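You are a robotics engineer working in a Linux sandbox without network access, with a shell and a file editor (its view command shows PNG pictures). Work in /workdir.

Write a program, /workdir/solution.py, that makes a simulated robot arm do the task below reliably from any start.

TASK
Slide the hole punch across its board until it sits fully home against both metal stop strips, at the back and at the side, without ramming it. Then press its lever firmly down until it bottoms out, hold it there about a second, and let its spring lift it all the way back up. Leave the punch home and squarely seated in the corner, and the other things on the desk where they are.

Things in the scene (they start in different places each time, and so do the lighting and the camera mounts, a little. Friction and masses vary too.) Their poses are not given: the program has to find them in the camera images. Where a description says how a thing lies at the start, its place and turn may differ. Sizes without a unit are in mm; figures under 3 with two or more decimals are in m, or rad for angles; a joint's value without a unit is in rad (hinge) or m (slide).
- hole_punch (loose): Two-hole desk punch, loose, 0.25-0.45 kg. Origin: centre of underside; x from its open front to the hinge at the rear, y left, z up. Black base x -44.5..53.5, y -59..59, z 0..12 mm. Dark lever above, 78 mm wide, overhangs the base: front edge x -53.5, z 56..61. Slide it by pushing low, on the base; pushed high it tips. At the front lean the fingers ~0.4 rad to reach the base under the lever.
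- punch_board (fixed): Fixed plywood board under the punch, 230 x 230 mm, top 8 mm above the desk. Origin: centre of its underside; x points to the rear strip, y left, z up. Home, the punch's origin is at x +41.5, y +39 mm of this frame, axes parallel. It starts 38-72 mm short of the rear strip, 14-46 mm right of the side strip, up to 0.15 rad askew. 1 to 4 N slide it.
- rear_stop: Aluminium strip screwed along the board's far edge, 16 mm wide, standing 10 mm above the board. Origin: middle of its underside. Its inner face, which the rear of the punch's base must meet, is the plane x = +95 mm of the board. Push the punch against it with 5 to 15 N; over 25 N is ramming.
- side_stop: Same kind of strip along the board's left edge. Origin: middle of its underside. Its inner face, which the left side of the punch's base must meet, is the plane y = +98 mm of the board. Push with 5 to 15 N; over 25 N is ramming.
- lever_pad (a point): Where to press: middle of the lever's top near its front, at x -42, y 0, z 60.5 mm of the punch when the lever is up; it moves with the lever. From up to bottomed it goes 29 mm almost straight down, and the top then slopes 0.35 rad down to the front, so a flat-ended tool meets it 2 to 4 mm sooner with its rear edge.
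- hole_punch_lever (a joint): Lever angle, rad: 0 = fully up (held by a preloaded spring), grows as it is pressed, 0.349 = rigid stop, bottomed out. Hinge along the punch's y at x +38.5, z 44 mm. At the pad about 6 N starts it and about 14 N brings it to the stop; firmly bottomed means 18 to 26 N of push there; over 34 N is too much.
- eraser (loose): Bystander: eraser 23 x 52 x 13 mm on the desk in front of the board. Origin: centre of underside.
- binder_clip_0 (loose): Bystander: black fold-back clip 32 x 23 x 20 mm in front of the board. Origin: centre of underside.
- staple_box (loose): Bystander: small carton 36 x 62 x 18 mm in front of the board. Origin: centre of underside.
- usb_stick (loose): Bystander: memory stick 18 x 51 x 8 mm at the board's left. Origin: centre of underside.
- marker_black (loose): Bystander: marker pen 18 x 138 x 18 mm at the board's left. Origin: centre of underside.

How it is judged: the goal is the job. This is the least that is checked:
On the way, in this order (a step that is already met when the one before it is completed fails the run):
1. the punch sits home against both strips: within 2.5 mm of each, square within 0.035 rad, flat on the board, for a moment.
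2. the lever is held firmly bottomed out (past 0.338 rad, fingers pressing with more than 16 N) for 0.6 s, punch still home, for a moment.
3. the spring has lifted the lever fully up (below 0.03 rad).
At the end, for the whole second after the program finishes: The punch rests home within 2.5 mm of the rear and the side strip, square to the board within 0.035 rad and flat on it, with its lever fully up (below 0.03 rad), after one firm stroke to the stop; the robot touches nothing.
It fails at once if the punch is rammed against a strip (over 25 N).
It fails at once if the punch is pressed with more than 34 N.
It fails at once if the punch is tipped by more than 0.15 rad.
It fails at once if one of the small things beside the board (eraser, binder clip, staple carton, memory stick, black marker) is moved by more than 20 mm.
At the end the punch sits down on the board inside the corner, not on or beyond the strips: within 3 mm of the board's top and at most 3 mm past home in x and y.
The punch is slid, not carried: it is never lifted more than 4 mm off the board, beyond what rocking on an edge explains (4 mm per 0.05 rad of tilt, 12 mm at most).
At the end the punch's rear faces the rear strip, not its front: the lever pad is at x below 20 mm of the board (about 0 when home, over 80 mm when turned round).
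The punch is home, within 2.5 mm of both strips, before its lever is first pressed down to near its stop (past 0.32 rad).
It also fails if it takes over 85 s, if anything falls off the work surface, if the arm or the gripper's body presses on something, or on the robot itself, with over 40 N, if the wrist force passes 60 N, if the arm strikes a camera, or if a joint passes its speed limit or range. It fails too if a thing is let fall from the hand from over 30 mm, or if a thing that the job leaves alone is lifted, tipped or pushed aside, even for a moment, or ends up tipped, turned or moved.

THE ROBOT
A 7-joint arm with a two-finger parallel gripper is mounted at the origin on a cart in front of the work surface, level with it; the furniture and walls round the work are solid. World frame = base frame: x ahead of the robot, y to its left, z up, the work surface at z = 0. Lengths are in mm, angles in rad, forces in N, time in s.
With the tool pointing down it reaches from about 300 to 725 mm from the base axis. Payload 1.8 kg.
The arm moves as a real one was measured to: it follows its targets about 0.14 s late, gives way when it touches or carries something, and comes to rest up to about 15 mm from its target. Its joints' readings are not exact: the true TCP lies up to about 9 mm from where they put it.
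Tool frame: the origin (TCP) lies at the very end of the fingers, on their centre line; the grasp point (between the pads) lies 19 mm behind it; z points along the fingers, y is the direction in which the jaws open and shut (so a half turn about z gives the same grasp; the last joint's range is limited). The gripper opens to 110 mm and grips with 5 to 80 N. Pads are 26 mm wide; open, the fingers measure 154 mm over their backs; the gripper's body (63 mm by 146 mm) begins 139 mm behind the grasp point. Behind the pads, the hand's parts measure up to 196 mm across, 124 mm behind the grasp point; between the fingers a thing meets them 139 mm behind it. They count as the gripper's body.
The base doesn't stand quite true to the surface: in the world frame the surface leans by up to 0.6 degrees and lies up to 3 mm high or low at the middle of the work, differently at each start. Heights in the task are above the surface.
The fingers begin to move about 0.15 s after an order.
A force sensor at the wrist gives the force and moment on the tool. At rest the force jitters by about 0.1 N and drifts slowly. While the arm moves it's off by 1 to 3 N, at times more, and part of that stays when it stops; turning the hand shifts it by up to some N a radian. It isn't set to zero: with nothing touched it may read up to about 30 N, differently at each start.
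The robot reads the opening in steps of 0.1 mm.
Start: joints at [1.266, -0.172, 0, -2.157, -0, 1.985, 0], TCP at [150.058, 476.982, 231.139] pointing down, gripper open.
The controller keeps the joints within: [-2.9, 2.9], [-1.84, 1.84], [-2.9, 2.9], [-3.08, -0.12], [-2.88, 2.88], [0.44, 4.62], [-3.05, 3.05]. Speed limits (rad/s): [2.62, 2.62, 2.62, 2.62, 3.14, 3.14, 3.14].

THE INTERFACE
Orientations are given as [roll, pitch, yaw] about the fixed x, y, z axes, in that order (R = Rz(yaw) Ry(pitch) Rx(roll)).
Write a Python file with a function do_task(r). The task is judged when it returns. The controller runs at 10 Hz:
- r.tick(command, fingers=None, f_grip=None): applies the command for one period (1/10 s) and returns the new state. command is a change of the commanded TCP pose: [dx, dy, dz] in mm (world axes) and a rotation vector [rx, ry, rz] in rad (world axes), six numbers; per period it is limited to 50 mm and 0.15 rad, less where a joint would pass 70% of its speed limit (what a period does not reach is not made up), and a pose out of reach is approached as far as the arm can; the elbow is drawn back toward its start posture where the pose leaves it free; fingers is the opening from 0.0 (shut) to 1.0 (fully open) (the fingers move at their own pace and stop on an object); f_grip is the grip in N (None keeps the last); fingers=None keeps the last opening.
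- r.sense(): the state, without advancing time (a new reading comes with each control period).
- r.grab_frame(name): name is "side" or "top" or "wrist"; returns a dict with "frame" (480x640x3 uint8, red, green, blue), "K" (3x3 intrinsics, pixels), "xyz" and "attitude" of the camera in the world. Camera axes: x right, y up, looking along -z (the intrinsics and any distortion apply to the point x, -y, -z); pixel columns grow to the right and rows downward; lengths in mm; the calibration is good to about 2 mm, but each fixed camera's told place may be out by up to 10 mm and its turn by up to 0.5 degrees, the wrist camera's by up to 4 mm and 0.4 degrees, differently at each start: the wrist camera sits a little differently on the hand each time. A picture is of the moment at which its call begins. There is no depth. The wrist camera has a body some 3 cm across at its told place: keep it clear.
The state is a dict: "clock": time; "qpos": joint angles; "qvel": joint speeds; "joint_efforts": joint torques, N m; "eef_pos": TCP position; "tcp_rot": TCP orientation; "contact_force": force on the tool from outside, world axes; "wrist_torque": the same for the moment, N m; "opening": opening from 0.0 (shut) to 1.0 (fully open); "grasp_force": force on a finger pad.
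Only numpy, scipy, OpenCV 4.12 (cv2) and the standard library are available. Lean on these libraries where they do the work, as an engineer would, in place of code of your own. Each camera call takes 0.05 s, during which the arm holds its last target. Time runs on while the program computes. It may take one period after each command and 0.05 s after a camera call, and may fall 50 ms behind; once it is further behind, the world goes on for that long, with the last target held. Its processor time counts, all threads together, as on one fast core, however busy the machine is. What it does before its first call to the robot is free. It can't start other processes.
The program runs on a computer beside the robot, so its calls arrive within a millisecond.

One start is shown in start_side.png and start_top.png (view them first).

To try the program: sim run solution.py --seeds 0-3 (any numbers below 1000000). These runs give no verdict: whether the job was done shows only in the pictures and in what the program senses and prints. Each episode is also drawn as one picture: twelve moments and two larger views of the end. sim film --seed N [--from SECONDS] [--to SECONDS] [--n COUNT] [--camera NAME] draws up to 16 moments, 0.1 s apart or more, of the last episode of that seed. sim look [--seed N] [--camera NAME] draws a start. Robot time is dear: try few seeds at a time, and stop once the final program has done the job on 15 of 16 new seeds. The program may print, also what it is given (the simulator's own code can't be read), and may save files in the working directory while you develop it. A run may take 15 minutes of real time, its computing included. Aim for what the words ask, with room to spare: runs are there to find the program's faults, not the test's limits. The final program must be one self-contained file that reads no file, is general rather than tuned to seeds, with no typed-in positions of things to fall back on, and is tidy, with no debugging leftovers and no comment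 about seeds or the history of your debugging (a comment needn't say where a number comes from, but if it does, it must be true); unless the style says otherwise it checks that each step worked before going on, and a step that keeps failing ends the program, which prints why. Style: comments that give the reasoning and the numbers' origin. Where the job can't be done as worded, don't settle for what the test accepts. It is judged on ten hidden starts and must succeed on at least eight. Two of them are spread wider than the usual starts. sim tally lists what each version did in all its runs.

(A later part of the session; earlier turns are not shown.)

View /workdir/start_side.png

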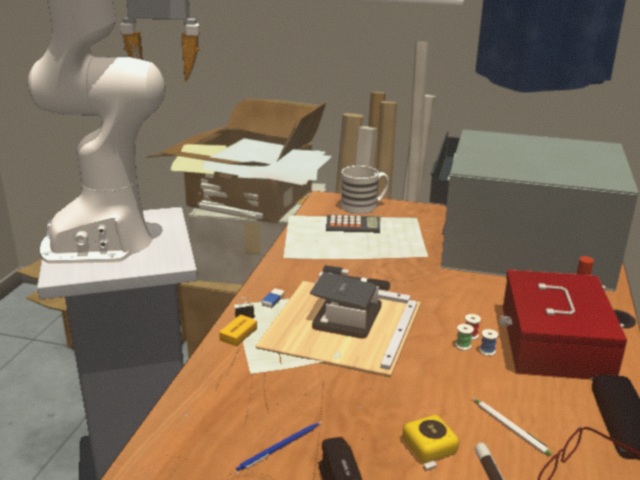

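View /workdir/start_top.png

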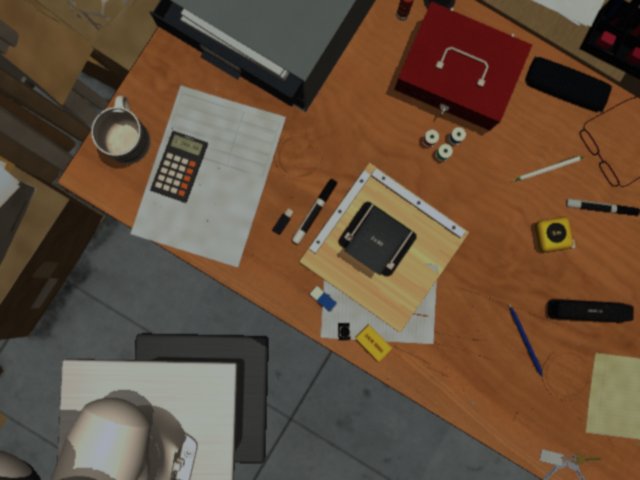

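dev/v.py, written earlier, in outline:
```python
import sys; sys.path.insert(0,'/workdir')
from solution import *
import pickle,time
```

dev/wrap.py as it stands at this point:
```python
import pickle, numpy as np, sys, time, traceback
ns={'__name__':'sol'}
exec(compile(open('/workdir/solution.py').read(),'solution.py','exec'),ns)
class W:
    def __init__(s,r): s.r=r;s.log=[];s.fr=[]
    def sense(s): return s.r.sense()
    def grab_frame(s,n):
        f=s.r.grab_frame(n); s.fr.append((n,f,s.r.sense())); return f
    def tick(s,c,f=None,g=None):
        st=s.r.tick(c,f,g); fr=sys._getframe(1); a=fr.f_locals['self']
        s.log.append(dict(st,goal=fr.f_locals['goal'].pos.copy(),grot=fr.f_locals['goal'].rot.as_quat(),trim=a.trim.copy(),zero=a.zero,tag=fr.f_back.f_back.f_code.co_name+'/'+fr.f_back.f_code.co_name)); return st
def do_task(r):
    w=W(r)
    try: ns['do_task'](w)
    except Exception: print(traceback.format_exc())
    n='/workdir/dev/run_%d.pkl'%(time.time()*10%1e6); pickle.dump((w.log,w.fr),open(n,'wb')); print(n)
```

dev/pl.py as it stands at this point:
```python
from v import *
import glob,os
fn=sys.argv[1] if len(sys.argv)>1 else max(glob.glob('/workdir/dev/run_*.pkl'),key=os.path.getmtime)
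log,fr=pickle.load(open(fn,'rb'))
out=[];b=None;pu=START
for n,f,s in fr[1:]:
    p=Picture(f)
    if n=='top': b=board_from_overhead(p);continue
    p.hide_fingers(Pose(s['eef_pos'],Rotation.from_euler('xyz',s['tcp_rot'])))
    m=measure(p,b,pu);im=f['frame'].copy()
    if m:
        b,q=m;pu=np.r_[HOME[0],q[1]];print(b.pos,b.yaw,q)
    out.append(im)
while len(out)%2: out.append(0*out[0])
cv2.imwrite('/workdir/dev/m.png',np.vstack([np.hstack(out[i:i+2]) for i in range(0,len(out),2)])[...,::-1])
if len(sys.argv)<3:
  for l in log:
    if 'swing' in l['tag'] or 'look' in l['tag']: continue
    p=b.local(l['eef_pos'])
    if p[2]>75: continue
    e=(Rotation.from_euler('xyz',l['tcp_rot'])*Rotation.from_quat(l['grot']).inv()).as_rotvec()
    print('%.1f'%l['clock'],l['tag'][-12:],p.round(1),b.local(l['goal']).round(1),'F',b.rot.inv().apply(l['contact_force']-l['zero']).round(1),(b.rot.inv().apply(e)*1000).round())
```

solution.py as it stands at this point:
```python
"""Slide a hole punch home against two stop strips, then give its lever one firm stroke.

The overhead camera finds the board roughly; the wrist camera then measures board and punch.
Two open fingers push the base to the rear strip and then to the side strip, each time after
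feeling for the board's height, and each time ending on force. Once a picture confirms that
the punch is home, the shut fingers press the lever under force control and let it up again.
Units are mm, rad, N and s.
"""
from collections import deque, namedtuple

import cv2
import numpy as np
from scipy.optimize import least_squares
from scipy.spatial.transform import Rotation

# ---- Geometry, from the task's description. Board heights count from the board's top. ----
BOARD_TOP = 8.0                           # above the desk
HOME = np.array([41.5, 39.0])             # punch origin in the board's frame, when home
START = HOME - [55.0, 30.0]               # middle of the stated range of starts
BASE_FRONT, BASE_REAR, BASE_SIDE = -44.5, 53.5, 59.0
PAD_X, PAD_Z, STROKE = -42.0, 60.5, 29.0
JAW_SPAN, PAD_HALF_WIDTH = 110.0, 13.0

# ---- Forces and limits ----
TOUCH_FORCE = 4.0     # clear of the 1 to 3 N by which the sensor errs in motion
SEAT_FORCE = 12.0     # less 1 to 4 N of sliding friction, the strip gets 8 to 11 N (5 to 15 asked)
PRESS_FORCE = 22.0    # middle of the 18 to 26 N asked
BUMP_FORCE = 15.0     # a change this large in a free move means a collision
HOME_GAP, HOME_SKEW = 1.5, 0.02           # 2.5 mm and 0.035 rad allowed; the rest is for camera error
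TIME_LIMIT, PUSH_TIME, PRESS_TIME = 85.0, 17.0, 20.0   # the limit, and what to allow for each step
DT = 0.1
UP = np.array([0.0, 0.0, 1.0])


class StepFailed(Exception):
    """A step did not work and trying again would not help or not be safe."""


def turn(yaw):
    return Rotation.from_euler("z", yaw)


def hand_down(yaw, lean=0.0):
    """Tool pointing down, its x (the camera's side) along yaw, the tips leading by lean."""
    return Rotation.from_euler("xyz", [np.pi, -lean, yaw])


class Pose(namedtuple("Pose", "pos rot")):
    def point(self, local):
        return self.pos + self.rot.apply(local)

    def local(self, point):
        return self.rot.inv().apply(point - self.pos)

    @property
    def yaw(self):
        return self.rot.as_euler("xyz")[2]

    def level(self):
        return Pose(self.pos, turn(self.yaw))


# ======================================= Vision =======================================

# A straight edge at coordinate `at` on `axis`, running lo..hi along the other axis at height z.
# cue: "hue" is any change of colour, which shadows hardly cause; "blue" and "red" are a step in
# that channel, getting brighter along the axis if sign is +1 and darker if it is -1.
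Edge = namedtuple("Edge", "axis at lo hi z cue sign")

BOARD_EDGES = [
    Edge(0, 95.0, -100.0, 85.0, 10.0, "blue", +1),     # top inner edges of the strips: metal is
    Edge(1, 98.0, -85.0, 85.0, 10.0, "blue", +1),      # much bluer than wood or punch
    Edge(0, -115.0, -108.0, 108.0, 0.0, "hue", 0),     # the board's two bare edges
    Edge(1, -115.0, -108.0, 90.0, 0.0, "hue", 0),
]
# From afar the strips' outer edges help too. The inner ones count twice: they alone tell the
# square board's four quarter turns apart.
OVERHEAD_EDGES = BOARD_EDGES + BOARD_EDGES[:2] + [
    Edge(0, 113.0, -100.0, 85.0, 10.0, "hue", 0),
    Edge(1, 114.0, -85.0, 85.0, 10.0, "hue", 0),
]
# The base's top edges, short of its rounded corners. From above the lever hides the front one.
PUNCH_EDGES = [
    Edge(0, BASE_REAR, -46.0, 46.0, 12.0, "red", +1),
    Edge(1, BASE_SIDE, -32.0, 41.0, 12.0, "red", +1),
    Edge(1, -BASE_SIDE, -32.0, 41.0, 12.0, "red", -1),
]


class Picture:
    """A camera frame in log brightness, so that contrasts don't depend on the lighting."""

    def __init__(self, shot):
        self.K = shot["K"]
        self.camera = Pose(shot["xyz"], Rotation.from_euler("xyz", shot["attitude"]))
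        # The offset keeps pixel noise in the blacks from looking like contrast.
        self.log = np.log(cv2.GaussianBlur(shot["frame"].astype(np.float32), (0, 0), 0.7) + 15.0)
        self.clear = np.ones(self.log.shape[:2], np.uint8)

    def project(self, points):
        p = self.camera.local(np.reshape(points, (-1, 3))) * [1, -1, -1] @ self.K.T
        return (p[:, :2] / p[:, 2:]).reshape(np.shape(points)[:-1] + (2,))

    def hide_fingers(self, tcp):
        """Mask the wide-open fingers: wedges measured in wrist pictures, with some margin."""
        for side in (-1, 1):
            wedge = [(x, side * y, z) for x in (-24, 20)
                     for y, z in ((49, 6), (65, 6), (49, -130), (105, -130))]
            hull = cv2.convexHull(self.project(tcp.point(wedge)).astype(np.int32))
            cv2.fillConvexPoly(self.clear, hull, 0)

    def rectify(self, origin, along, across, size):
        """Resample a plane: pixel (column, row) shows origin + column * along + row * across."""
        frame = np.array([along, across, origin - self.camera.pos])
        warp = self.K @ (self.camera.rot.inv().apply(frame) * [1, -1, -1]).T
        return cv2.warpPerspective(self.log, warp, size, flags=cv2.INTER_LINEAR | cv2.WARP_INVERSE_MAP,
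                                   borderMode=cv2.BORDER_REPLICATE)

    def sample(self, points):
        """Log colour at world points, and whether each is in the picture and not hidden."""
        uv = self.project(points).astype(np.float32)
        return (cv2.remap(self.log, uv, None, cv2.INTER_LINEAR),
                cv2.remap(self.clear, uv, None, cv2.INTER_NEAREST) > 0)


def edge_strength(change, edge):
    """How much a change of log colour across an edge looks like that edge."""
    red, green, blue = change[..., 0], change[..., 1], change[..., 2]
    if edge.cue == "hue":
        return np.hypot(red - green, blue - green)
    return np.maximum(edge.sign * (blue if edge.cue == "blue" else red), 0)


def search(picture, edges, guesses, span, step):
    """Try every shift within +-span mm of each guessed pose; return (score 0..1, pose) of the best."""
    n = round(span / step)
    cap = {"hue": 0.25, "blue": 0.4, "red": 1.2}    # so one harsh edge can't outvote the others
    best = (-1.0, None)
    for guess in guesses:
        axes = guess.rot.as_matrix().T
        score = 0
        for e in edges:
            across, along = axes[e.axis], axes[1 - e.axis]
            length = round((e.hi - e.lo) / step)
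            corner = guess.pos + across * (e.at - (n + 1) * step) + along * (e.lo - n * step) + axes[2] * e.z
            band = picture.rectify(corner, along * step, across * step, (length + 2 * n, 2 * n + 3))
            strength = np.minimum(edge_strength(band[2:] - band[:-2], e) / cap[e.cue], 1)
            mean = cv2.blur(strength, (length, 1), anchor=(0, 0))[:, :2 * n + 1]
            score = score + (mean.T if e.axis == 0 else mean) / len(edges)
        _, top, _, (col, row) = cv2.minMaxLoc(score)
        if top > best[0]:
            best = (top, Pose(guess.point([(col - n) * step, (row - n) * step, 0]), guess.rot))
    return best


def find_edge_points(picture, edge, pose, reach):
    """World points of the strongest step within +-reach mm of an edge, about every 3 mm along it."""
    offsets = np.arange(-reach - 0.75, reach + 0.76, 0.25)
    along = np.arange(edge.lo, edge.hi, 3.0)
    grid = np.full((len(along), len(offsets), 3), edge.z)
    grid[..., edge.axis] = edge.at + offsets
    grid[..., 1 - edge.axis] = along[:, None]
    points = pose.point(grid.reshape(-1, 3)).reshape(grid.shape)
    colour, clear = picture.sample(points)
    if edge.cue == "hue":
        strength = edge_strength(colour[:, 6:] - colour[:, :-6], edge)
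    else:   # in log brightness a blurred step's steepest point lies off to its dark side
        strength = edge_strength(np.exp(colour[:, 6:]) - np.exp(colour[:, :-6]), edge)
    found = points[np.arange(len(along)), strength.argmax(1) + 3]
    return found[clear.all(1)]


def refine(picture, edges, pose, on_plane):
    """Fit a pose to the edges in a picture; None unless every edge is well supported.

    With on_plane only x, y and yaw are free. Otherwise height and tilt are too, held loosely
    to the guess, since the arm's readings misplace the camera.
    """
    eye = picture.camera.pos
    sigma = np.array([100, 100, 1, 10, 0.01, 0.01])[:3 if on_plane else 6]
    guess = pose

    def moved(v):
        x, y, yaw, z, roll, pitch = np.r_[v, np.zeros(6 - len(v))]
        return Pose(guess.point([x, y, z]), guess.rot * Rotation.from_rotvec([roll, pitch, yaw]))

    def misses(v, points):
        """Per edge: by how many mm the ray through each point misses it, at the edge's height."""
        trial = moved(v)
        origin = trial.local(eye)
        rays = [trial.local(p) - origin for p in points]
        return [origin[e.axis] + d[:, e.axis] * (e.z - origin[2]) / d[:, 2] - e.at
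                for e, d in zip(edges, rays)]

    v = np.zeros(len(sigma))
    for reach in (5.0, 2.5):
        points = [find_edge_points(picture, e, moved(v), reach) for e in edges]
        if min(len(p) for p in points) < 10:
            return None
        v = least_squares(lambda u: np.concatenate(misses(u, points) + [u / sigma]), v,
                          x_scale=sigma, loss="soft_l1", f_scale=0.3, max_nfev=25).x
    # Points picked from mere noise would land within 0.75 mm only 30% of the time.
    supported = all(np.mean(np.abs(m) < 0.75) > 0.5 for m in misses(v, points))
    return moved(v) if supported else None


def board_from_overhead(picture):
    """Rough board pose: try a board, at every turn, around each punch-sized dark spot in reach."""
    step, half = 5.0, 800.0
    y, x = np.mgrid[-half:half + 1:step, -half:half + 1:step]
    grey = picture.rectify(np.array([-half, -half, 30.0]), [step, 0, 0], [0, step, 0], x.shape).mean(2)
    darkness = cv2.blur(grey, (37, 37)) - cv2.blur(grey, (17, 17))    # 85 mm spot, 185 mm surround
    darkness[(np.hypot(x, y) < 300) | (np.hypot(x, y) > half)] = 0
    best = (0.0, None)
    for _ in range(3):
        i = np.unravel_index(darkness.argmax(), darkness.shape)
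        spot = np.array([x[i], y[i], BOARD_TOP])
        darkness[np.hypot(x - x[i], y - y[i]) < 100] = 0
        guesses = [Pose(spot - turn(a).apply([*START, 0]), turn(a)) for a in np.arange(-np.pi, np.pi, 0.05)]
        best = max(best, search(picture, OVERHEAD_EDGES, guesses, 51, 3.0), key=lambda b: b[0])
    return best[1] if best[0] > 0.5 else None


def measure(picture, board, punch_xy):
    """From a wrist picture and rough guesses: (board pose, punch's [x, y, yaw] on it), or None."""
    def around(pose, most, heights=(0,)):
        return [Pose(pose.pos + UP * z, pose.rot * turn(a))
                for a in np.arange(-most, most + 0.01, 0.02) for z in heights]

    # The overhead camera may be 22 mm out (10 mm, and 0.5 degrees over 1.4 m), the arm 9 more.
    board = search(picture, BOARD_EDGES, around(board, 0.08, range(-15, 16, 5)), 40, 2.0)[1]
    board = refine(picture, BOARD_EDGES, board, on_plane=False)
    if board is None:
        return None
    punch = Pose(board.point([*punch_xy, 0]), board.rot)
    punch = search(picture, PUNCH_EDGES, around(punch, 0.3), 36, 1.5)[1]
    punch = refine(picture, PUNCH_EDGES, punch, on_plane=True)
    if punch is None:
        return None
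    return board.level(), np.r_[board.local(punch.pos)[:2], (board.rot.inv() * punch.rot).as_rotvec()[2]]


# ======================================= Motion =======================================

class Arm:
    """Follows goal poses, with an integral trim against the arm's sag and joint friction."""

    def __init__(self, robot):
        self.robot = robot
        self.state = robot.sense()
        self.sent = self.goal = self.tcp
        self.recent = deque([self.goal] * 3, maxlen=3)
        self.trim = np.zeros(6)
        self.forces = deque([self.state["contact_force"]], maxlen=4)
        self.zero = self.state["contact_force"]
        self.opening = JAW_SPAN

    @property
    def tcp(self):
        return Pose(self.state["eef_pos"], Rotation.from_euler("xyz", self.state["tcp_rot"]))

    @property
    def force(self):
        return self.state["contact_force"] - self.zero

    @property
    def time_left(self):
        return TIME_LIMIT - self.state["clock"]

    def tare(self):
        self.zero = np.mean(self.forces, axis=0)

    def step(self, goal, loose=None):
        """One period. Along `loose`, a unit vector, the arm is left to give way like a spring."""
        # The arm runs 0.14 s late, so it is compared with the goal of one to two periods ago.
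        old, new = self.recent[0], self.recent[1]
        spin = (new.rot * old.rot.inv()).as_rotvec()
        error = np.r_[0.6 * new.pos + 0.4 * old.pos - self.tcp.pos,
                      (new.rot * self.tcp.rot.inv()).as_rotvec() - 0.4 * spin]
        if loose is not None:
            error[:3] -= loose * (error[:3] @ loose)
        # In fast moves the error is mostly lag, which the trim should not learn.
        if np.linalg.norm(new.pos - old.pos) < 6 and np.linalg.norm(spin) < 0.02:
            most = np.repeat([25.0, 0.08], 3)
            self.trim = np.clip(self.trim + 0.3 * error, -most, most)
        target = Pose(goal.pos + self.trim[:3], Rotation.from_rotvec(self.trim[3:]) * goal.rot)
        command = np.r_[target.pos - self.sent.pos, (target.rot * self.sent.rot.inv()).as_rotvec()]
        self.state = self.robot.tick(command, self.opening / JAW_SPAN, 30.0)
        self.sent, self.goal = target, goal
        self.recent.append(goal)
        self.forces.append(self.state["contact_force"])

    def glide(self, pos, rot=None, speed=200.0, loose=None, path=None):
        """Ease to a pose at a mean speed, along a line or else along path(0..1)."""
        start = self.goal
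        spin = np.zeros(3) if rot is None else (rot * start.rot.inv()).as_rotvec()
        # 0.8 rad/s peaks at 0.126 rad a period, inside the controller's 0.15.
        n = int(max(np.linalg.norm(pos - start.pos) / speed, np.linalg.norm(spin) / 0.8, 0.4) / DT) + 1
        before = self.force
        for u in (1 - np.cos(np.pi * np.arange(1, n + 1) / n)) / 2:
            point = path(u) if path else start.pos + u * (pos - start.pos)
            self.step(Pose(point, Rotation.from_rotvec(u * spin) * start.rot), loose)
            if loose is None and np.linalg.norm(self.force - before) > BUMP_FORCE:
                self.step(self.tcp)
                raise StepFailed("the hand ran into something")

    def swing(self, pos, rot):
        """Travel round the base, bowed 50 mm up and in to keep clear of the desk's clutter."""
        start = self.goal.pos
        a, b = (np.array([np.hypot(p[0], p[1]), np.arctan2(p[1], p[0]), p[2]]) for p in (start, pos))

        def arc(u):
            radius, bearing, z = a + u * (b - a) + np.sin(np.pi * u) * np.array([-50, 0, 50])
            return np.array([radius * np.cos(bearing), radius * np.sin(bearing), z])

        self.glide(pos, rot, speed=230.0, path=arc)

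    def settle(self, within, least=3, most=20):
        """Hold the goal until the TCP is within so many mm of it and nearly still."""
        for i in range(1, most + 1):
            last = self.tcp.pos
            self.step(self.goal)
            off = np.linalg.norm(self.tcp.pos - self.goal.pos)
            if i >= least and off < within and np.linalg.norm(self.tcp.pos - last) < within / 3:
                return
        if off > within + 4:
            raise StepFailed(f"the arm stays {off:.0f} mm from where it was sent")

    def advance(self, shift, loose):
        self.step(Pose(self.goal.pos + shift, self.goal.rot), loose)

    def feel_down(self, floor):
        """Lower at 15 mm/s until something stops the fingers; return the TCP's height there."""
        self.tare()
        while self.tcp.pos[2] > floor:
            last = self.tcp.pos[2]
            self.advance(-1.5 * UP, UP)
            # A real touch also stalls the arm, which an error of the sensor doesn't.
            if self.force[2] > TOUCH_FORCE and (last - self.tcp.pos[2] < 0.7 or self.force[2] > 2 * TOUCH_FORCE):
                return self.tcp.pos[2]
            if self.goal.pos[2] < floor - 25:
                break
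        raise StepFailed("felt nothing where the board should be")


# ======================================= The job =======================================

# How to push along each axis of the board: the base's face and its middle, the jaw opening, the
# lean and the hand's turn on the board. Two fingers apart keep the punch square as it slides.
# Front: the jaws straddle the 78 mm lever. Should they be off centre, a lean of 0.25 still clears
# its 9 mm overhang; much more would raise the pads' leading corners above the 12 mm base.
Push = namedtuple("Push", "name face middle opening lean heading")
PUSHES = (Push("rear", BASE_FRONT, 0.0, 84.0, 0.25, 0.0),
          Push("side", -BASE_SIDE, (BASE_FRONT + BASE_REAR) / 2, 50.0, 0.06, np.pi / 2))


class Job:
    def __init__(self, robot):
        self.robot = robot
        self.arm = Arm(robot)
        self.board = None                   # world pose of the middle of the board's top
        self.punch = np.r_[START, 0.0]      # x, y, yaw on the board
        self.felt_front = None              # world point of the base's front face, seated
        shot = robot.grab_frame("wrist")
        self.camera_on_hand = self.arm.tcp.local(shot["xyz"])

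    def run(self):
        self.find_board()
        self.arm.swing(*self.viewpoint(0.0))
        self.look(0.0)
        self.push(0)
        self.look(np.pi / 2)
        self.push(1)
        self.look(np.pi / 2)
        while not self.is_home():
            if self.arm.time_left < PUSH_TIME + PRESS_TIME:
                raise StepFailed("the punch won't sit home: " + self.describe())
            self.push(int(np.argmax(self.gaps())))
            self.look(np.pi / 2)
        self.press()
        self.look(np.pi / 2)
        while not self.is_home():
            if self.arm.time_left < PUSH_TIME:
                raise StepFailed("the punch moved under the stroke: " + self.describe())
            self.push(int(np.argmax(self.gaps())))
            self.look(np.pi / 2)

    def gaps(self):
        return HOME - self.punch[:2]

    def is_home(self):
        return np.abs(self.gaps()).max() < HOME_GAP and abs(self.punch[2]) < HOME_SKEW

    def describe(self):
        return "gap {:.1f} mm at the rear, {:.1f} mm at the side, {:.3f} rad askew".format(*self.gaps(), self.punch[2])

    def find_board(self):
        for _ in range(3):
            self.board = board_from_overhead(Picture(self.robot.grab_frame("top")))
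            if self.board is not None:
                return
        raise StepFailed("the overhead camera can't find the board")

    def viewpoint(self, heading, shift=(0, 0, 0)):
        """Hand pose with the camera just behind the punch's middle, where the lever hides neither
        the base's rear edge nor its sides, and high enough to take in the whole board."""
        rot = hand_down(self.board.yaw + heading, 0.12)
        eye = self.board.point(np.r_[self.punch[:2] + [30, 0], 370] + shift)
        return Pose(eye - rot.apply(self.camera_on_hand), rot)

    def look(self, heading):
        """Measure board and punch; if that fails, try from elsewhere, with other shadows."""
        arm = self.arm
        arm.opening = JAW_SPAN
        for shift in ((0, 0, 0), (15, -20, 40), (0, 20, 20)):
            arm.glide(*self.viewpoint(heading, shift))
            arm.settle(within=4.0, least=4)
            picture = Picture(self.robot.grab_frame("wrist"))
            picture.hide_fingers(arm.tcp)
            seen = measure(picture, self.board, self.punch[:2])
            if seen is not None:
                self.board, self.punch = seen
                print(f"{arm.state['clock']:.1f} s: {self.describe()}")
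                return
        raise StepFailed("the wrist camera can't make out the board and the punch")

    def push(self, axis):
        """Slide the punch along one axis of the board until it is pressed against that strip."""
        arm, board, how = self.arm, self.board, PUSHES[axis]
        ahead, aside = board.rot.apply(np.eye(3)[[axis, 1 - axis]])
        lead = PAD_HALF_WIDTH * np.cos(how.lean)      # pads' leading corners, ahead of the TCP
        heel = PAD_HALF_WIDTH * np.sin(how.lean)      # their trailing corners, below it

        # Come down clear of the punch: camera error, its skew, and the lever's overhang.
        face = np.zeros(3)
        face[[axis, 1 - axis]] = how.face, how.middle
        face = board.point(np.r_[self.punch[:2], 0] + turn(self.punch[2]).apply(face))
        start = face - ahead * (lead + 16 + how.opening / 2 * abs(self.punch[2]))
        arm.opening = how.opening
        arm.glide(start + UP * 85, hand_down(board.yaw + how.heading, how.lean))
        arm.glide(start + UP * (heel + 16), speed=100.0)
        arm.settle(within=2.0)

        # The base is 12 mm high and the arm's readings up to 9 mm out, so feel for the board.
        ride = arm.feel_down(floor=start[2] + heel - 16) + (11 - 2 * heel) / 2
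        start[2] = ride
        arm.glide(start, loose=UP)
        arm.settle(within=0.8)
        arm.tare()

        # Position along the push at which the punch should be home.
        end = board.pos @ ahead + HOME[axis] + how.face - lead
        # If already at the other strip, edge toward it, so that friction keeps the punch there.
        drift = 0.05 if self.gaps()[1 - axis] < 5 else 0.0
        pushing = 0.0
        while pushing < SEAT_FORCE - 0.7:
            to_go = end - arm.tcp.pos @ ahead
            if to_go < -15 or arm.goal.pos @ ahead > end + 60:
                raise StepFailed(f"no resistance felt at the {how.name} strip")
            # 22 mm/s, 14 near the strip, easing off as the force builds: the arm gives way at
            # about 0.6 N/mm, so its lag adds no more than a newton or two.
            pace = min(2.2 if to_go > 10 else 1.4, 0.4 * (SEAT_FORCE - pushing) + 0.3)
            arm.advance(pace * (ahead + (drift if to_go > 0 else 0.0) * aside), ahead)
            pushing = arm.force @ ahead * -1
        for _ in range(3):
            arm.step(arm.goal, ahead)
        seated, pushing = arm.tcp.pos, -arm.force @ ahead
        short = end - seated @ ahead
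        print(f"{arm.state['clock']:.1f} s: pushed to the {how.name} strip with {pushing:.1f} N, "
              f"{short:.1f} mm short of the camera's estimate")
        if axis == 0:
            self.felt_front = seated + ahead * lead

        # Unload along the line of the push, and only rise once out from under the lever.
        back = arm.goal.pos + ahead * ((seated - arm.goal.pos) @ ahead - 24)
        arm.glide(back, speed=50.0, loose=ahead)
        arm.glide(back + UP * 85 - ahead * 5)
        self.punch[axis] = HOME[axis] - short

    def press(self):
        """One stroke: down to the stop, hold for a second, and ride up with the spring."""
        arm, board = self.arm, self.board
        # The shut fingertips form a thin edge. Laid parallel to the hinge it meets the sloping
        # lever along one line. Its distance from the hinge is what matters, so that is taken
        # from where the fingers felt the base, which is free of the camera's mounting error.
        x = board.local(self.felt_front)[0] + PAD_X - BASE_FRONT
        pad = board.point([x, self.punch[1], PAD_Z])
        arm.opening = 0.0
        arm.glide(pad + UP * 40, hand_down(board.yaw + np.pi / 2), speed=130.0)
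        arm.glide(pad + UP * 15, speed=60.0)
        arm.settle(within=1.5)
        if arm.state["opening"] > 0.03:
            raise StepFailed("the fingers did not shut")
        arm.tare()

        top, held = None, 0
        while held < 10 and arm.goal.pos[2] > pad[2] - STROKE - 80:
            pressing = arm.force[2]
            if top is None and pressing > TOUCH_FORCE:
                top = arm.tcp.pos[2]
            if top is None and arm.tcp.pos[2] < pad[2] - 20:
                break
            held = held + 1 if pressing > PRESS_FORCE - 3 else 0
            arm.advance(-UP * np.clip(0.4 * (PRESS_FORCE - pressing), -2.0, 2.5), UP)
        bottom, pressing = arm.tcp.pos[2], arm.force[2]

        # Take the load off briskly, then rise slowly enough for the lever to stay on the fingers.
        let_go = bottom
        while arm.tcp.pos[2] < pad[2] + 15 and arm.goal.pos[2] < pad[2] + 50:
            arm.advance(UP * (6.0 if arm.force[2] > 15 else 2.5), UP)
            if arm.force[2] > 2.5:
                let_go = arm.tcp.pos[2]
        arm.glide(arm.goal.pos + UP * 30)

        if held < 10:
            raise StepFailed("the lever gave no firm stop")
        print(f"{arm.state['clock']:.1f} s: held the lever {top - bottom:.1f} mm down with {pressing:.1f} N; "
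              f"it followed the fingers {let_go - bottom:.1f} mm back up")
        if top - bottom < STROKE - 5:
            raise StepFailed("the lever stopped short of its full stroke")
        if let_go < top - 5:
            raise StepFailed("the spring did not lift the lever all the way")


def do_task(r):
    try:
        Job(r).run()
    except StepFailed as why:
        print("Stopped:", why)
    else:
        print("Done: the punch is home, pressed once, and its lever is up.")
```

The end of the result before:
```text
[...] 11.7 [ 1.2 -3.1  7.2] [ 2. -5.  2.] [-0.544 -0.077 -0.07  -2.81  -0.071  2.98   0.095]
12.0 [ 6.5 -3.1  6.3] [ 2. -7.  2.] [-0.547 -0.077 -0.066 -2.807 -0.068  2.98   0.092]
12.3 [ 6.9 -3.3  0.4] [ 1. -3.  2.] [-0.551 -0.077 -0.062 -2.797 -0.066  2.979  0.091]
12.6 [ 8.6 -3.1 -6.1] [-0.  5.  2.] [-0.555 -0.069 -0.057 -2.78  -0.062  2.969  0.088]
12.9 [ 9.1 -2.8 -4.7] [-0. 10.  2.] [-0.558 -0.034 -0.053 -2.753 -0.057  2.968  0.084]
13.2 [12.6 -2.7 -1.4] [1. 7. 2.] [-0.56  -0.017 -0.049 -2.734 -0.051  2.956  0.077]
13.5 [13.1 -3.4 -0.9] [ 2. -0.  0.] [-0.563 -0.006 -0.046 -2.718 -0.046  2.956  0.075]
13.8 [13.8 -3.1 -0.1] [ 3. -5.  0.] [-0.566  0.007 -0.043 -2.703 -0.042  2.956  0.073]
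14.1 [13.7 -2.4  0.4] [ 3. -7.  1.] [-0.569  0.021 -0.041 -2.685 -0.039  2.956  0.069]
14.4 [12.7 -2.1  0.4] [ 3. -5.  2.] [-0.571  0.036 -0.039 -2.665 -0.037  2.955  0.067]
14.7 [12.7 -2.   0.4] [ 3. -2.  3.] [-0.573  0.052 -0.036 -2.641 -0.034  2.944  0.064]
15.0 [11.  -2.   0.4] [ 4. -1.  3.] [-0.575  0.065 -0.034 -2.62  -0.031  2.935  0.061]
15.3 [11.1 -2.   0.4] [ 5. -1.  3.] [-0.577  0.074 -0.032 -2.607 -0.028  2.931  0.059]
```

```bash
cd /workdir; python3 - <<'E'
s=open('solution.py').read()
def rep(a,b):
    global s
    assert s.count(a)==1,a
    s=s.replace(a,b)
rep('''    if edge.cue == "hue":
        strength = edge_strength(colour[:, 6:] - colour[:, :-6], edge)
    else:   # in log brightness a blurred step's steepest point lies off to its dark side
        strength = edge_strength(np.exp(colour[:, 6:]) - np.exp(colour[:, :-6]), edge)
''','''    # Beside a narrow, shaded gap there are two steps: punch to gap, and gap to strip. The first
    # is the greater in log brightness and the second in plain brightness, so each edge gets its
    # own. (Log brightness puts the punch's edge a fraction of a mm inward: the safe side.)
    if edge.cue == "blue":
        colour = np.exp(colour)
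    strength = edge_strength(colour[:, 6:] - colour[:, :-6], edge)
''')
rep("PRESS_FORCE = 22.0    # middle of the 18 to 26 N asked","PRESS_FORCE = 21.0    # vertically; square to the sloping lever that is 22 N (18 to 26 asked)")
rep("TIME_LIMIT, PUSH_TIME, PRESS_TIME = 85.0, 17.0, 20.0 ","TIME_LIMIT, PUSH_TIME, PRESS_TIME = 85.0, 18.0, 15.0 ")
rep('''    def step(self, goal, loose=None):
        """One period. Along `loose`, a unit vector, the arm is left to give way like a spring."""
''','''    def step(self, goal, loose=None):
        """One period. Along `loose`, a unit vector, the arm is left to give way like a spring.

        With `self.yielding` set, the goal also gives a little to sideways forces.
        """
''')
rep('''        if loose is not None:
            error[:3] -= loose''','''        if self.yielding:   # 1 mm per N beyond the sensor's usual error, 2 mm at most
            error[:3] += np.clip(self.force - np.clip(self.force, -1.2, 1.2), -2.0, 2.0)
        if loose is not None:
            error[:3] -= loose''')
rep('''        self.opening = JAW_SPAN

''','''        self.opening = JAW_SPAN
        self.yielding = False

''')
a=s.index('    def run(self)');b=s.index('    def gaps')
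s=s[:a]+'''    def run(self):
        self.find_board()
        self.arm.swing(*self.viewpoint(0.0))
        self.look(0.0)
        self.seat(reserve=PRESS_TIME)
        self.press()
        self.look(np.pi / 2)
        self.seat(reserve=0.0)      # does nothing unless the stroke shifted the punch

    def seat(self, reserve):
        """Push and look until the punch has been pressed to both strips and is seen to be home."""
        while self.unpushed or not self.is_home():
            if self.arm.time_left < PUSH_TIME + reserve:
                raise StepFailed("no time for another push; " + self.describe())
            self.push(min(self.unpushed, default=int(np.argmax(self.gaps()))))
            self.look(np.pi / 2)

'''+s[b:]
rep('''        self.felt_front = None ''','''        self.unpushed = {0, 1}              # axes along which it has yet to be pressed to a strip
        self.felt_front = None ''')
a=s.index('        # Come down clear of the punch');b=s.index('    def press')
s=s[:a]+'''        # Come down along the fingers, past the lever's overhang, to 11 mm from the base (camera
        # error and tracking) plus what its skew takes. More could reach the things by the board.
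        face = np.zeros(3)
        face[[axis, 1 - axis]] = how.face, how.middle
        face = board.point(np.r_[self.punch[:2], 0] + turn(self.punch[2]).apply(face))
        start = face - ahead * (lead + 11 + how.opening / 2 * abs(self.punch[2])) + UP * heel
        arm.opening = how.opening
        arm.glide(start + 85 * (UP - ahead * np.tan(how.lean)), hand_down(board.yaw + how.heading, how.lean))
        arm.glide(start + UP * 18, speed=80.0)
        arm.settle(within=2.0)

        # The base is 12 mm high and the arm's readings up to 9 mm out, so feel for the board.
        # The push starts straight from that touch: lifting off first would reverse the joints'
        # friction, and the fingers would then bob up by several mm as they set off.
        ride = arm.feel_down(floor=start[2] - 16) + how.ride
        arm.yielding = True
        arm.glide(np.r_[arm.goal.pos[:2], ride], loose=UP)
        end = board.pos @ ahead + HOME[axis] + how.face - lead
        # If the punch is already at the other strip, edge toward that, to keep it there.
        drift = 0.05 * aside if self.gaps()[1 - axis] < 5 else 0.0
        pushing = self.slide(ahead, drift, end, ride)

        stop = arm.tcp.pos
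        short = end - stop @ ahead
        seated = pushing > SEAT_FORCE - 2 and abs(short) < 12
        print(f"{arm.state['clock']:.1f} s: push to the {how.name} strip {'ended' if seated else 'FAILED'} "
              f"at {pushing:.1f} N, {-short:+.1f} mm from the camera's estimate")
        if seated:
            self.unpushed.discard(axis)
            if axis == 0:
                self.felt_front = stop + ahead * lead
        self.punch[axis] = np.clip(HOME[axis] - short, self.punch[axis], HOME[axis])

        # Unload along the line of the push, and only rise once out from under the lever.
        back = arm.goal.pos + ahead * ((stop - arm.goal.pos) @ ahead - 24)
        arm.glide(back, speed=50.0, loose=ahead)
        arm.yielding = False
        arm.glide(back + UP * 85 - ahead * 5)

    def slide(self, ahead, drift, end, ride):
        """Advance until the force says the strip (expected at `end`) is met; return that force."""
        arm = self.arm
        while (pushing := -arm.force @ ahead) < SEAT_FORCE - 0.7:
            to_go, high = end - arm.tcp.pos @ ahead, arm.tcp.pos[2] - ride
            if to_go < -15 or arm.goal.pos @ ahead > end + 70 or high > 6:
                break       # the fingers have missed the base, or are climbing onto it
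            # 22 mm/s, 14 near the strip, easing off as the force builds: the arm gives way at
            # about 0.6 N/mm, so its lag adds little. Slower still while the fingers run high.
            pace = min(2.2 if to_go > 10 else 1.4, 0.4 * (SEAT_FORCE - pushing) + 0.3)
            pace *= np.clip(1.5 - 0.5 * high, 0.3, 1.0)
            arm.advance(pace * (ahead + drift * (to_go > 0)), ahead)
        for _ in range(2):
            arm.step(arm.goal, ahead)
        return -arm.force @ ahead

'''+s[b:]
rep('''opening lean heading")
PUSHES = (Push("rear", BASE_FRONT, 0.0, 84.0, 0.25, 0.0),
          Push("side", -BASE_SIDE, (BASE_FRONT + BASE_REAR) / 2, 50.0, 0.06, np.pi / 2))''','''opening lean heading ride")
PUSHES = (Push("rear", BASE_FRONT, 0.0, 84.0, 0.25, 0.0, 1.8),
          Push("side", -BASE_SIDE, (BASE_FRONT + BASE_REAR) / 2, 50.0, 0.06, np.pi / 2, 3.5))''')
rep('''# lean and the hand's turn on the board. Two fingers apart keep the punch square as it slides.
''','''# lean, the hand's turn on the board, and how far above the board the fingers ride.
# Two fingers apart keep the punch square as it slides.
''')
rep("# its 9 mm overhang; much more would raise the pads' leading corners above the 12 mm base.","# its 9 mm overhang. The leading corners of the 26 mm pads then meet the 12 mm base 8 mm up;\n# at a lean of 0.4 they would be at its very top.")
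rep("held < 10 and","held < 9 and");rep("if held < 10:","if held < 9:")
open('solution.py','w').write(s)
E
cat > dev/sum.py <<'E'
from v import *
import glob,os,itertools
N=int(sys.argv[1]);ims=[]
for fn in sorted(glob.glob('/workdir/dev/run_*.pkl'),key=os.path.getmtime)[-N:]:
    log,fr=pickle.load(open(fn,'rb'));b=board_from_overhead(Picture(fr[1][1]));b0=b
    n,f,s=fr[2];p=Picture(f);p.hide_fingers(Pose(s['eef_pos'],Rotation.from_euler('xyz',s['tcp_rot'])));m=measure(p,b,START);b=m[0] if m else b
    q=np.array([l['qpos'] for l in log])
    print(fn[-10:],b.pos.round(),'dtop',(b.pos-b0.pos).round(),'yaw %.2f q4 %.2f q7 %.2f'%(b.yaw,q[:,3].min(),q[:,6].min()),'frames',len(fr))
    ims+=[fr[2][1]['frame'][:400,:560],fr[-1][1]['frame'][:400,:560]]
    for tag,g in itertools.groupby(log,key=lambda l:l['tag']):
        g=list(g);P=np.array([b.local(l['eef_pos']) for l in g]);G=np.array([b.local(l['goal']) for l in g]);F=np.array([b.rot.inv().apply(l['contact_force']-l['zero']) for l in g])
        if tag=='feel_down/advance': print('   touch at',P[-1].round(1),'from',P[0,2].round(1))
        if tag=='slide/advance':
            print('   slide dz',(P-G)[::4,2].round(1),'\n     Fz',F[::4,2].round(0),'Fend',F[-1].round(1),'midF',np.median(F[len(F)//4:len(F)//2],0).round(1))
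        if tag=='press/advance':
            i=F[:,2].argmax();print('   press',P[i].round(1),F[i].round(1),'t>18: %d'%(F[:,2]>18).sum(),'x range',P[F[:,2]>3,0].min().round(1),P[F[:,2]>3,0].max().round(1))
while len(ims)%4: ims.append(ims[0]*0)
cv2.imwrite('/workdir/dev/m.png',cv2.resize(np.vstack([np.hstack(ims[i:i+4]) for i in range(0,len(ims),4)]),None,fx=.8,fy=.8,interpolation=cv2.INTER_AREA)[...,::-1])
E
sim run dev/wrap.py --seeds 1-4; python3 dev/sum.py 4
```

View /workdir/dev/m.png

```text
seed 1: ran (29.64 s, 0.64 s of it while the program computed)
  peaks (forces smoothed over 0.04 s; joint_speed as a share of its limit): {'wrist_N': 11.74, 'joint_speed': 0.33}
  printed:
    7.8 s: gap 61.5 mm at the rear, 32.4 mm at the side, -0.028 rad askew
    20.9 s: push to the rear strip ended at 11.7 N, +3.4 mm from the camera's estimate
    Stopped: the wrist camera can't make out the board and the punch
    /workdir/dev/run_151664.pkl
seed 2: ran (9.32 s, 0.47 s of it while the program computed)
  peaks (forces smoothed over 0.04 s; joint_speed as a share of its limit): {'wrist_N': 1.17, 'joint_speed': 0.2}
  printed:
    Stopped: the wrist camera can't make out the board and the punch
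    /workdir/dev/run_151509.pkl
seed 3: ran (31.33 s, 0.83 s of it while the program computed)
  peaks (forces smoothed over 0.04 s; joint_speed as a share of its limit): {'wrist_N': 15.23, 'joint_speed': 0.4}
  printed:
    8.3 s: gap 69.4 mm at the rear, 32.9 mm at the side, -0.101 rad askew
    21.9 s: push to the rear strip ended at 12.0 N, +1.4 mm from the camera's estimate
    Stopped: the wrist camera can't make out the board and the punch
    /workdir/dev/run_151698.pkl
seed 4: ran (9.27 s, 0.42 s of it while the program computed)
  peaks (forces smoothed over 0.04 s; joint_speed as a share of its limit): {'wrist_N': 1.16, 'joint_speed': 0.23}
  printed:
    Stopped: the wrist camera can't make out the board and the punch
    /workdir/dev/run_151501.pkl
seed 1 drawn, picture: /workdir/pics/film_7_1.png
seed 2 drawn, picture: /workdir/pics/film_7_2.png
seed 3 drawn, picture: /workdir/pics/film_7_3.png
seed 4 drawn, picture: /workdir/pics/film_7_4.png
4 run
151501.pkl [ 389. -382.    8.] dtop [0. 0. 0.] yaw -0.64 q4 -2.42 q7 -0.17 frames 5
151509.pkl [ 472. -385.    8.] dtop [0. 0. 0.] yaw -0.64 q4 -2.27 q7 -0.11 frames 5
151664.pkl [ 371. -372.    8.] dtop [0. 0. 0.] yaw -0.34 q4 -2.80 q7 -2.14 frames 8
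   touch at [-77.2  -2.5   6.1] from 25.3
   slide dz [ 2.9  3.1  1.  -0.3 -0.5 -0.4 -0.3 -0.2 -0.2 -0.1 -0.2 -0.4 -0.4 -0.3 -0.3 -0.2 -0.2] 
     Fz [ 1. -0.  0.  0.  0.  0. -0.  0. -1. -0.  0.  1.  2.  2.  2.  2.  2.] Fend [-11.4  -1.9   2.1] midF [-1.5 -0.1 -0.1]
151698.pkl [ 401. -442.   12.] dtop [7. 7. 4.] yaw -0.45 q4 -2.69 q7 -2.04 frames 8
   touch at [-101.2   11.    -1.9] from 18.7
   slide dz [ 2.4  3.5  1.7 -0.6 -0.3 -0.1 -0.   0.1  0.2  0.3  0.3  0.4  0.3  0.4  0.5  0.5  0.6  0.6] 
     Fz [0. 0. 1. 1. 1. 0. 0. 1. 1. 1. 2. 2. 3. 3. 3. 3. 3. 3.] Fend [-11.3  -2.5   3. ] midF [-1.3 -0.1  1. ]
```

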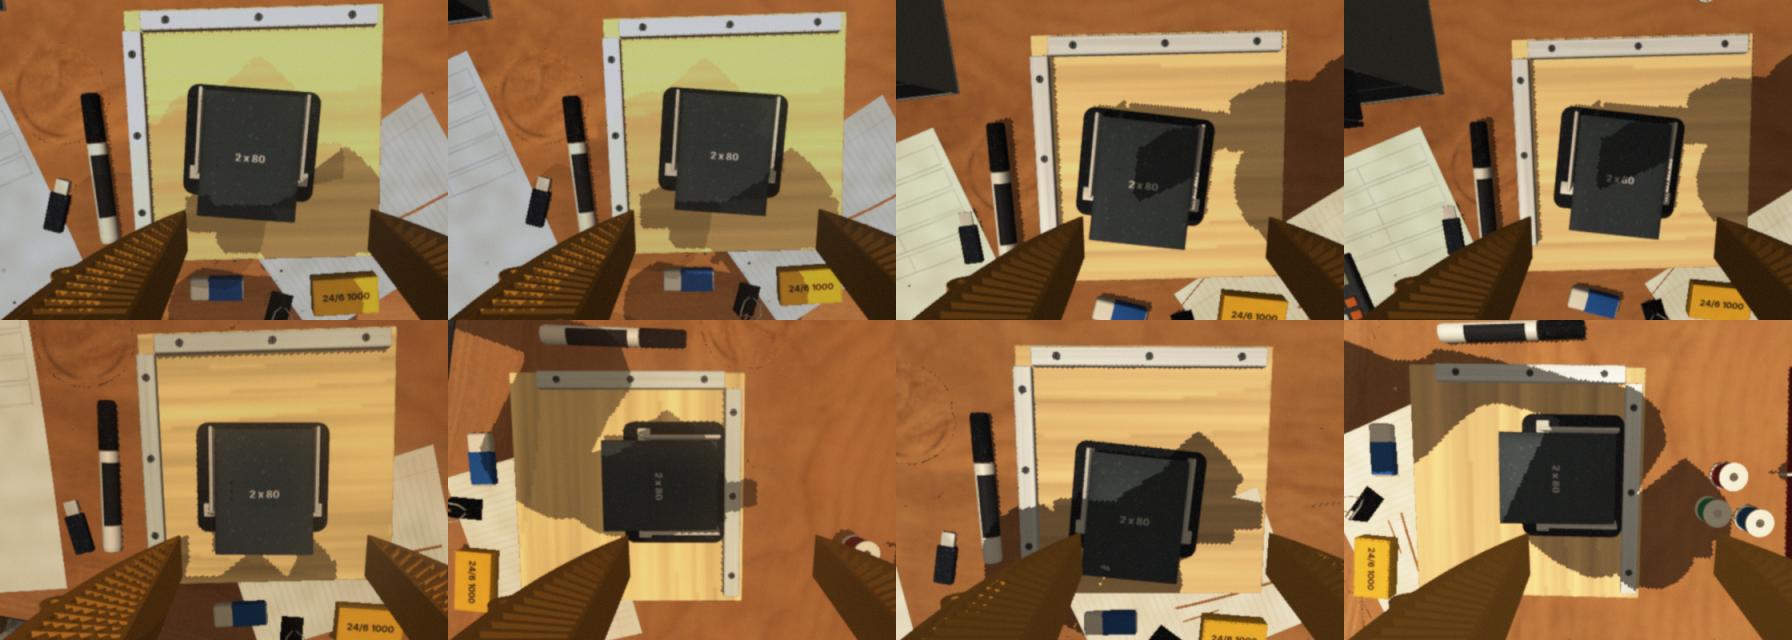

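```bash
cd /workdir; cat > dev/d.py <<'E'
import v,solution as S
from v import *
import glob,os
src=open('/workdir/solution.py').read().replace("        if min(len(p) for p in points) < 10:\n","        if min(len(p) for p in points) < 10:\n            print('   few',[len(p) for p in points])\n").replace("    supported = all","    print('   sup',[(len(m),round(float(np.mean(np.abs(m)<.75)),2)) for m in misses(v,points)],v.round(3))\n    supported = all")
ns={};exec(src,ns)
for fn in sorted(glob.glob('/workdir/dev/run_*.pkl'),key=os.path.getmtime)[-int(sys.argv[1]):]:
    log,fr=pickle.load(open(fn,'rb'));b=board_from_overhead(Picture(fr[1][1]));pu=START;print(fn)
    for n,f,s in fr[2:]:
        p=Picture(f);p.hide_fingers(Pose(s['eef_pos'],Rotation.from_euler('xyz',s['tcp_rot'])))
        if s['clock']>12: pu=np.array([41.5,pu[1]])
        m=ns['measure'](p,b,pu);print(' ',round(s['clock'],1),m and (m[0].pos.round(1),round(m[0].yaw,3),m[1]))
        if m:b,pu=m[0],m[1][:2]
E
python3 dev/d.py 5
```

```text
/workdir/dev/run_150238.pkl
   sup [(62, 1.0), (42, 1.0), (52, 0.88), (41, 0.85)] [-0.367  0.273  0.001 -0.851  0.005 -0.004]
   sup [(31, 1.0), (23, 0.04), (25, 0.64)] [0.323 0.135 0.008]
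  4.9 None
   sup [(62, 0.98), (57, 1.0), (65, 0.98), (22, 0.95)] [-0.885 -0.594  0.    -1.073  0.002 -0.013]
   sup [(31, 1.0), (25, 1.0), (19, 0.0)] [-0.529 -0.079 -0.016]
  22.4 None
   sup [(62, 0.98), (57, 1.0), (58, 0.98), (25, 0.96)] [-0.914 -0.549 -0.    -1.463  0.001 -0.008]
   sup [(31, 1.0), (25, 1.0), (19, 0.0)] [-0.785 -0.555  0.003]
  36.9 None
   sup [(62, 1.0), (57, 1.0), (60, 0.97), (25, 0.96)] [-0.892 -0.533  0.    -1.167 -0.    -0.011]
   sup [(31, 1.0), (25, 1.0), (20, 0.0)] [-0.789 -0.613  0.004]
  48.3 None
/workdir/dev/run_151501.pkl
   sup [(62, 1.0), (48, 1.0), (49, 0.94), (49, 0.98)] [-1.036  0.465  0.005  0.589  0.    -0.009]
   sup [(31, 1.0), (25, 0.44), (25, 0.6)] [ 0.369  0.6   -0.017]
  5.1 None
   sup [(62, 1.0), (46, 1.0), (51, 0.94), (66, 0.97)] [-0.956  0.121  0.005  0.919  0.003 -0.008]
   sup [(31, 1.0), (25, 0.48), (25, 0.36)] [ 0.367  0.588 -0.015]
  6.3 None
   sup [(62, 1.0), (46, 1.0), (52, 0.96), (51, 0.98)] [-0.921  0.251 -0.014  1.022  0.    -0.013]
   sup [(31, 1.0), (25, 0.44), (25, 0.56)] [ 0.54   0.607 -0.019]
  8.0 None
/workdir/dev/run_151509.pkl
   sup [(62, 1.0), (39, 1.0), (53, 0.98), (42, 1.0)] [-1.835 -1.043  0.003 -0.115  0.01  -0.014]
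   sup [(31, 1.0), (23, 0.0), (25, 0.6)] [0.456 0.326 0.005]
  5.2 None
   sup [(62, 1.0), (38, 1.0), (56, 0.95), (39, 1.0)] [-1.428  0.376  0.004  0.377  0.013 -0.016]
   sup [(31, 1.0), (20, 0.0), (25, 1.0)] [0.343 0.906 0.002]
  6.4 None
   sup [(62, 1.0), (40, 1.0), (54, 0.85), (46, 1.0)] [ 0.283 -0.923  0.002  0.087  0.003 -0.008]
   sup [(31, 1.0), (25, 0.04), (25, 0.24)] [ 0.279 -0.085  0.006]
  7.9 None
/workdir/dev/run_151664.pkl
   sup [(62, 1.0), (45, 1.0), (49, 0.86), (49, 1.0)] [-0.034  0.543 -0.013  0.863 -0.001 -0.012]
   sup [(31, 1.0), (24, 0.5), (25, 1.0)] [-0.534  0.181  0.012]
  5.1 None
   sup [(62, 1.0), (43, 1.0), (55, 0.82), (45, 1.0)] [ 0.152  0.37  -0.014  0.925 -0.004 -0.011]
   sup [(31, 1.0), (20, 0.15), (25, 0.92)] [-0.663  0.234  0.011]
  6.3 None
   sup [(62, 1.0), (45, 1.0), (53, 0.98), (52, 1.0)] [ 0.139  0.814  0.008  1.841  0.004 -0.015]
   sup [(31, 1.0), (25, 0.76), (25, 0.68)] [-0.446  0.318  0.012]
  7.8 (array([ 381.7, -384.9,   14.8]), np.float64(-0.314), array([-20.049,   6.577,  -0.028]))
   sup [(62, 0.98), (57, 0.98), (70, 0.99), (22, 1.0)] [ 0.069 -0.529 -0.003 -1.638 -0.004 -0.009]
   sup [(31, 1.0), (25, 1.0), (19, 0.0)] [-0.677 -0.838  0.004]
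  25.4 None
   sup [(62, 0.97), (57, 0.96), (72, 0.94), (27, 1.0)] [ 0.194 -0.862 -0.003  3.361 -0.002 -0.01 ]
   sup [(31, 1.0), (25, 0.04), (25, 0.16)] [-0.662 -0.333 -0.002]
  26.9 None
   sup [(62, 0.98), (57, 1.0), (62, 0.9), (26, 1.0)] [-1.7   -0.365 -0.001 -0.553 -0.003 -0.016]
   sup [(31, 1.0), (25, 1.0), (22, 0.0)] [-0.671 -0.546  0.002]
  28.3 None
/workdir/dev/run_151698.pkl
   sup [(62, 1.0), (45, 0.84), (52, 0.9), (43, 0.95)] [-0.686  0.828 -0.005 -0.663 -0.008 -0.03 ]
   sup [(31, 1.0), (19, 0.53), (25, 0.92)] [-0.366  0.433 -0.003]
  5.5 (array([ 401. , -442.5,   12.3]), np.float64(-0.446), array([-27.703,   6.338,  -0.103]))
   sup [(62, 1.0), (44, 0.82), (49, 0.88), (66, 0.95)] [-1.835 -0.266  0.001  0.466 -0.011 -0.035]
   sup [(31, 1.0), (17, 0.29), (25, 0.96)] [ 0.236  0.165 -0.004]
  6.9 None
   sup [(62, 1.0), (43, 0.86), (53, 0.96), (44, 0.95)] [-1.886 -0.112 -0.     0.061 -0.01  -0.027]
   sup [(31, 1.0), (25, 0.4), (25, 0.96)] [-0.197 -0.196 -0.001]
  8.3 None
   sup [(62, 0.95), (57, 0.68), (71, 0.89), (21, 1.0)] [-1.758 -0.532  0.002 -0.769 -0.001 -0.023]
   sup [(31, 1.0), (25, 0.88), (19, 0.26)] [-0.516 -0.407  0.003]
  26.4 None
   sup [(62, 0.98), (57, 0.98), (72, 0.89), (30, 1.0)] [-1.483 -0.758 -0.001  0.066  0.001 -0.027]
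   sup [(31, 1.0), (25, 0.0), (25, 0.0)] [-0.881  0.215  0.002]
  28.9 None
   sup [(62, 0.95), (57, 0.44), (64, 0.91), (26, 1.0)] [-1.558  1.318  0.005 -0.637 -0.006 -0.024]
  30.0 None
```

```bash
cd /workdir; python3 - <<'E'
s=open('solution.py').read()
def rep(a,b):
    global s
    assert s.count(a)==1,a
    s=s.replace(a,b)
a=s.index('    # Beside a narrow');b=s.index('    found = points[')
s=s[:a]+'''    strength = in_log = edge_strength(colour[:, 6:] - colour[:, :-6], edge)
    if edge.cue != "hue":   # a blurred step is symmetric only in plain brightness
        strength = edge_strength(np.exp(colour[:, 6:]) - np.exp(colour[:, :-6]), edge)
    if edge.cue == "red":
        # A narrow, shaded gap makes two steps: punch to gap, and gap to strip. The punch's is the
        # greater in log brightness, so only look within 1.25 mm of that, or the gap would vanish.
        strength = strength * (np.abs(np.arange(in_log.shape[1]) - in_log.argmax(1)[:, None]) <= 5)
'''+s[b:]
rep('''    # Points picked from mere noise would land within 0.75 mm only 30% of the time.
    supported = all(np.mean(np.abs(m) < 0.75) > 0.5 for m in misses(v, points))
''','''    # Points picked from mere noise would land within 0.75 mm only 30% of the time. One edge may
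    # be weak, as a strip's is where a shadow merges its top with its face.
    support = [np.mean(np.abs(m) < 0.75) for m in misses(v, points)]
    supported = min(support) > 0.35 and np.mean(support) > 0.7
''')
rep("or high > 6:","or (high > 5 and pushing > 3):")
rep("0.5 * high, 0.3, 1.0","0.5 * high, 0.15, 1.0")
rep("HOME_GAP, HOME_SKEW = 1.5,","HOME_GAP, HOME_SKEW = 1.2,")
open('solution.py','w').write(s)
E
python3 dev/d.py 5
```

```text
/workdir/dev/run_150238.pkl
  4.9 (array([ 428.5, -322.3,   17.1]), np.float64(-0.64), array([-2.985, 21.597,  0.067]))
  22.4 (array([ 429.6, -326.6,   17. ]), np.float64(-0.642), array([41.401, 19.947,  0.004]))
  36.9 (array([ 429.6, -326.6,   16.5]), np.float64(-0.642), array([41.339, 38.872,  0.001]))
  48.3 (array([ 429.6, -326.6,   16.8]), np.float64(-0.642), array([41.34 , 38.755,  0.004]))
/workdir/dev/run_151501.pkl
  5.1 (array([ 404.4, -389.8,   13.6]), np.float64(-0.617), array([-10.101,   4.765,  -0.096]))
  6.3 (array([ 404.3, -390.1,   13.9]), np.float64(-0.616), array([-10.039,   4.794,  -0.097]))
  8.0 (array([ 404.6, -389.7,   14. ]), np.float64(-0.616), array([-9.987,  4.769, -0.098]))
/workdir/dev/run_151509.pkl
  5.2 (array([ 466.2, -389.8,   12.9]), np.float64(-0.619), array([-10.1  ,  15.939,  -0.137]))
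  6.4 (array([ 466.2, -390.4,   13.4]), np.float64(-0.618), array([-10.11 ,  16.234,  -0.138]))
  7.9 (array([ 466.4, -389.7,   13.1]), np.float64(-0.62), array([-10.245,  15.784,  -0.136]))
/workdir/dev/run_151664.pkl
  5.1 (array([ 381.7, -384.8,   13.9]), np.float64(-0.314), array([-19.919,   6.392,  -0.027]))
  6.3 (array([ 381.8, -385.1,   13.9]), np.float64(-0.315), array([-20.11 ,   6.26 ,  -0.029]))
  7.8 (array([ 381.7, -384.9,   14.8]), np.float64(-0.313), array([-19.888,   6.637,  -0.026]))
  25.4 (array([ 380.4, -389.2,   13.2]), np.float64(-0.316), array([41.132,  7.406,  0.001]))
  26.9 (array([ 380.4, -389.5,   13.4]), np.float64(-0.316), array([41.208,  7.62 , -0.003]))
  28.3 (array([ 380.6, -389.1,   14.2]), np.float64(-0.314), array([41.212,  7.758,  0.001]))
/workdir/dev/run_151698.pkl
  5.5 (array([ 401. , -442.5,   12.3]), np.float64(-0.446), array([-27.335,   6.091,  -0.101]))
  6.9 (array([ 401. , -442.8,   12.8]), np.float64(-0.445), array([-27.003,   6.108,  -0.101]))
  8.3 (array([ 401.1, -442.6,   12.4]), np.float64(-0.446), array([-27.54,   6.05,  -0.1 ]))
  26.4 (array([ 401. , -443.1,   11.6]), np.float64(-0.444), array([41.382,  9.138,  0.   ]))
  28.9 (array([ 401.1, -443.4,   12.4]), np.float64(-0.447), array([41.36 ,  9.475,  0.002]))
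  30.0 (array([ 401.1, -443.3,   11.7]), np.float64(-0.441), array([41.384,  9.399, -0.003]))
```

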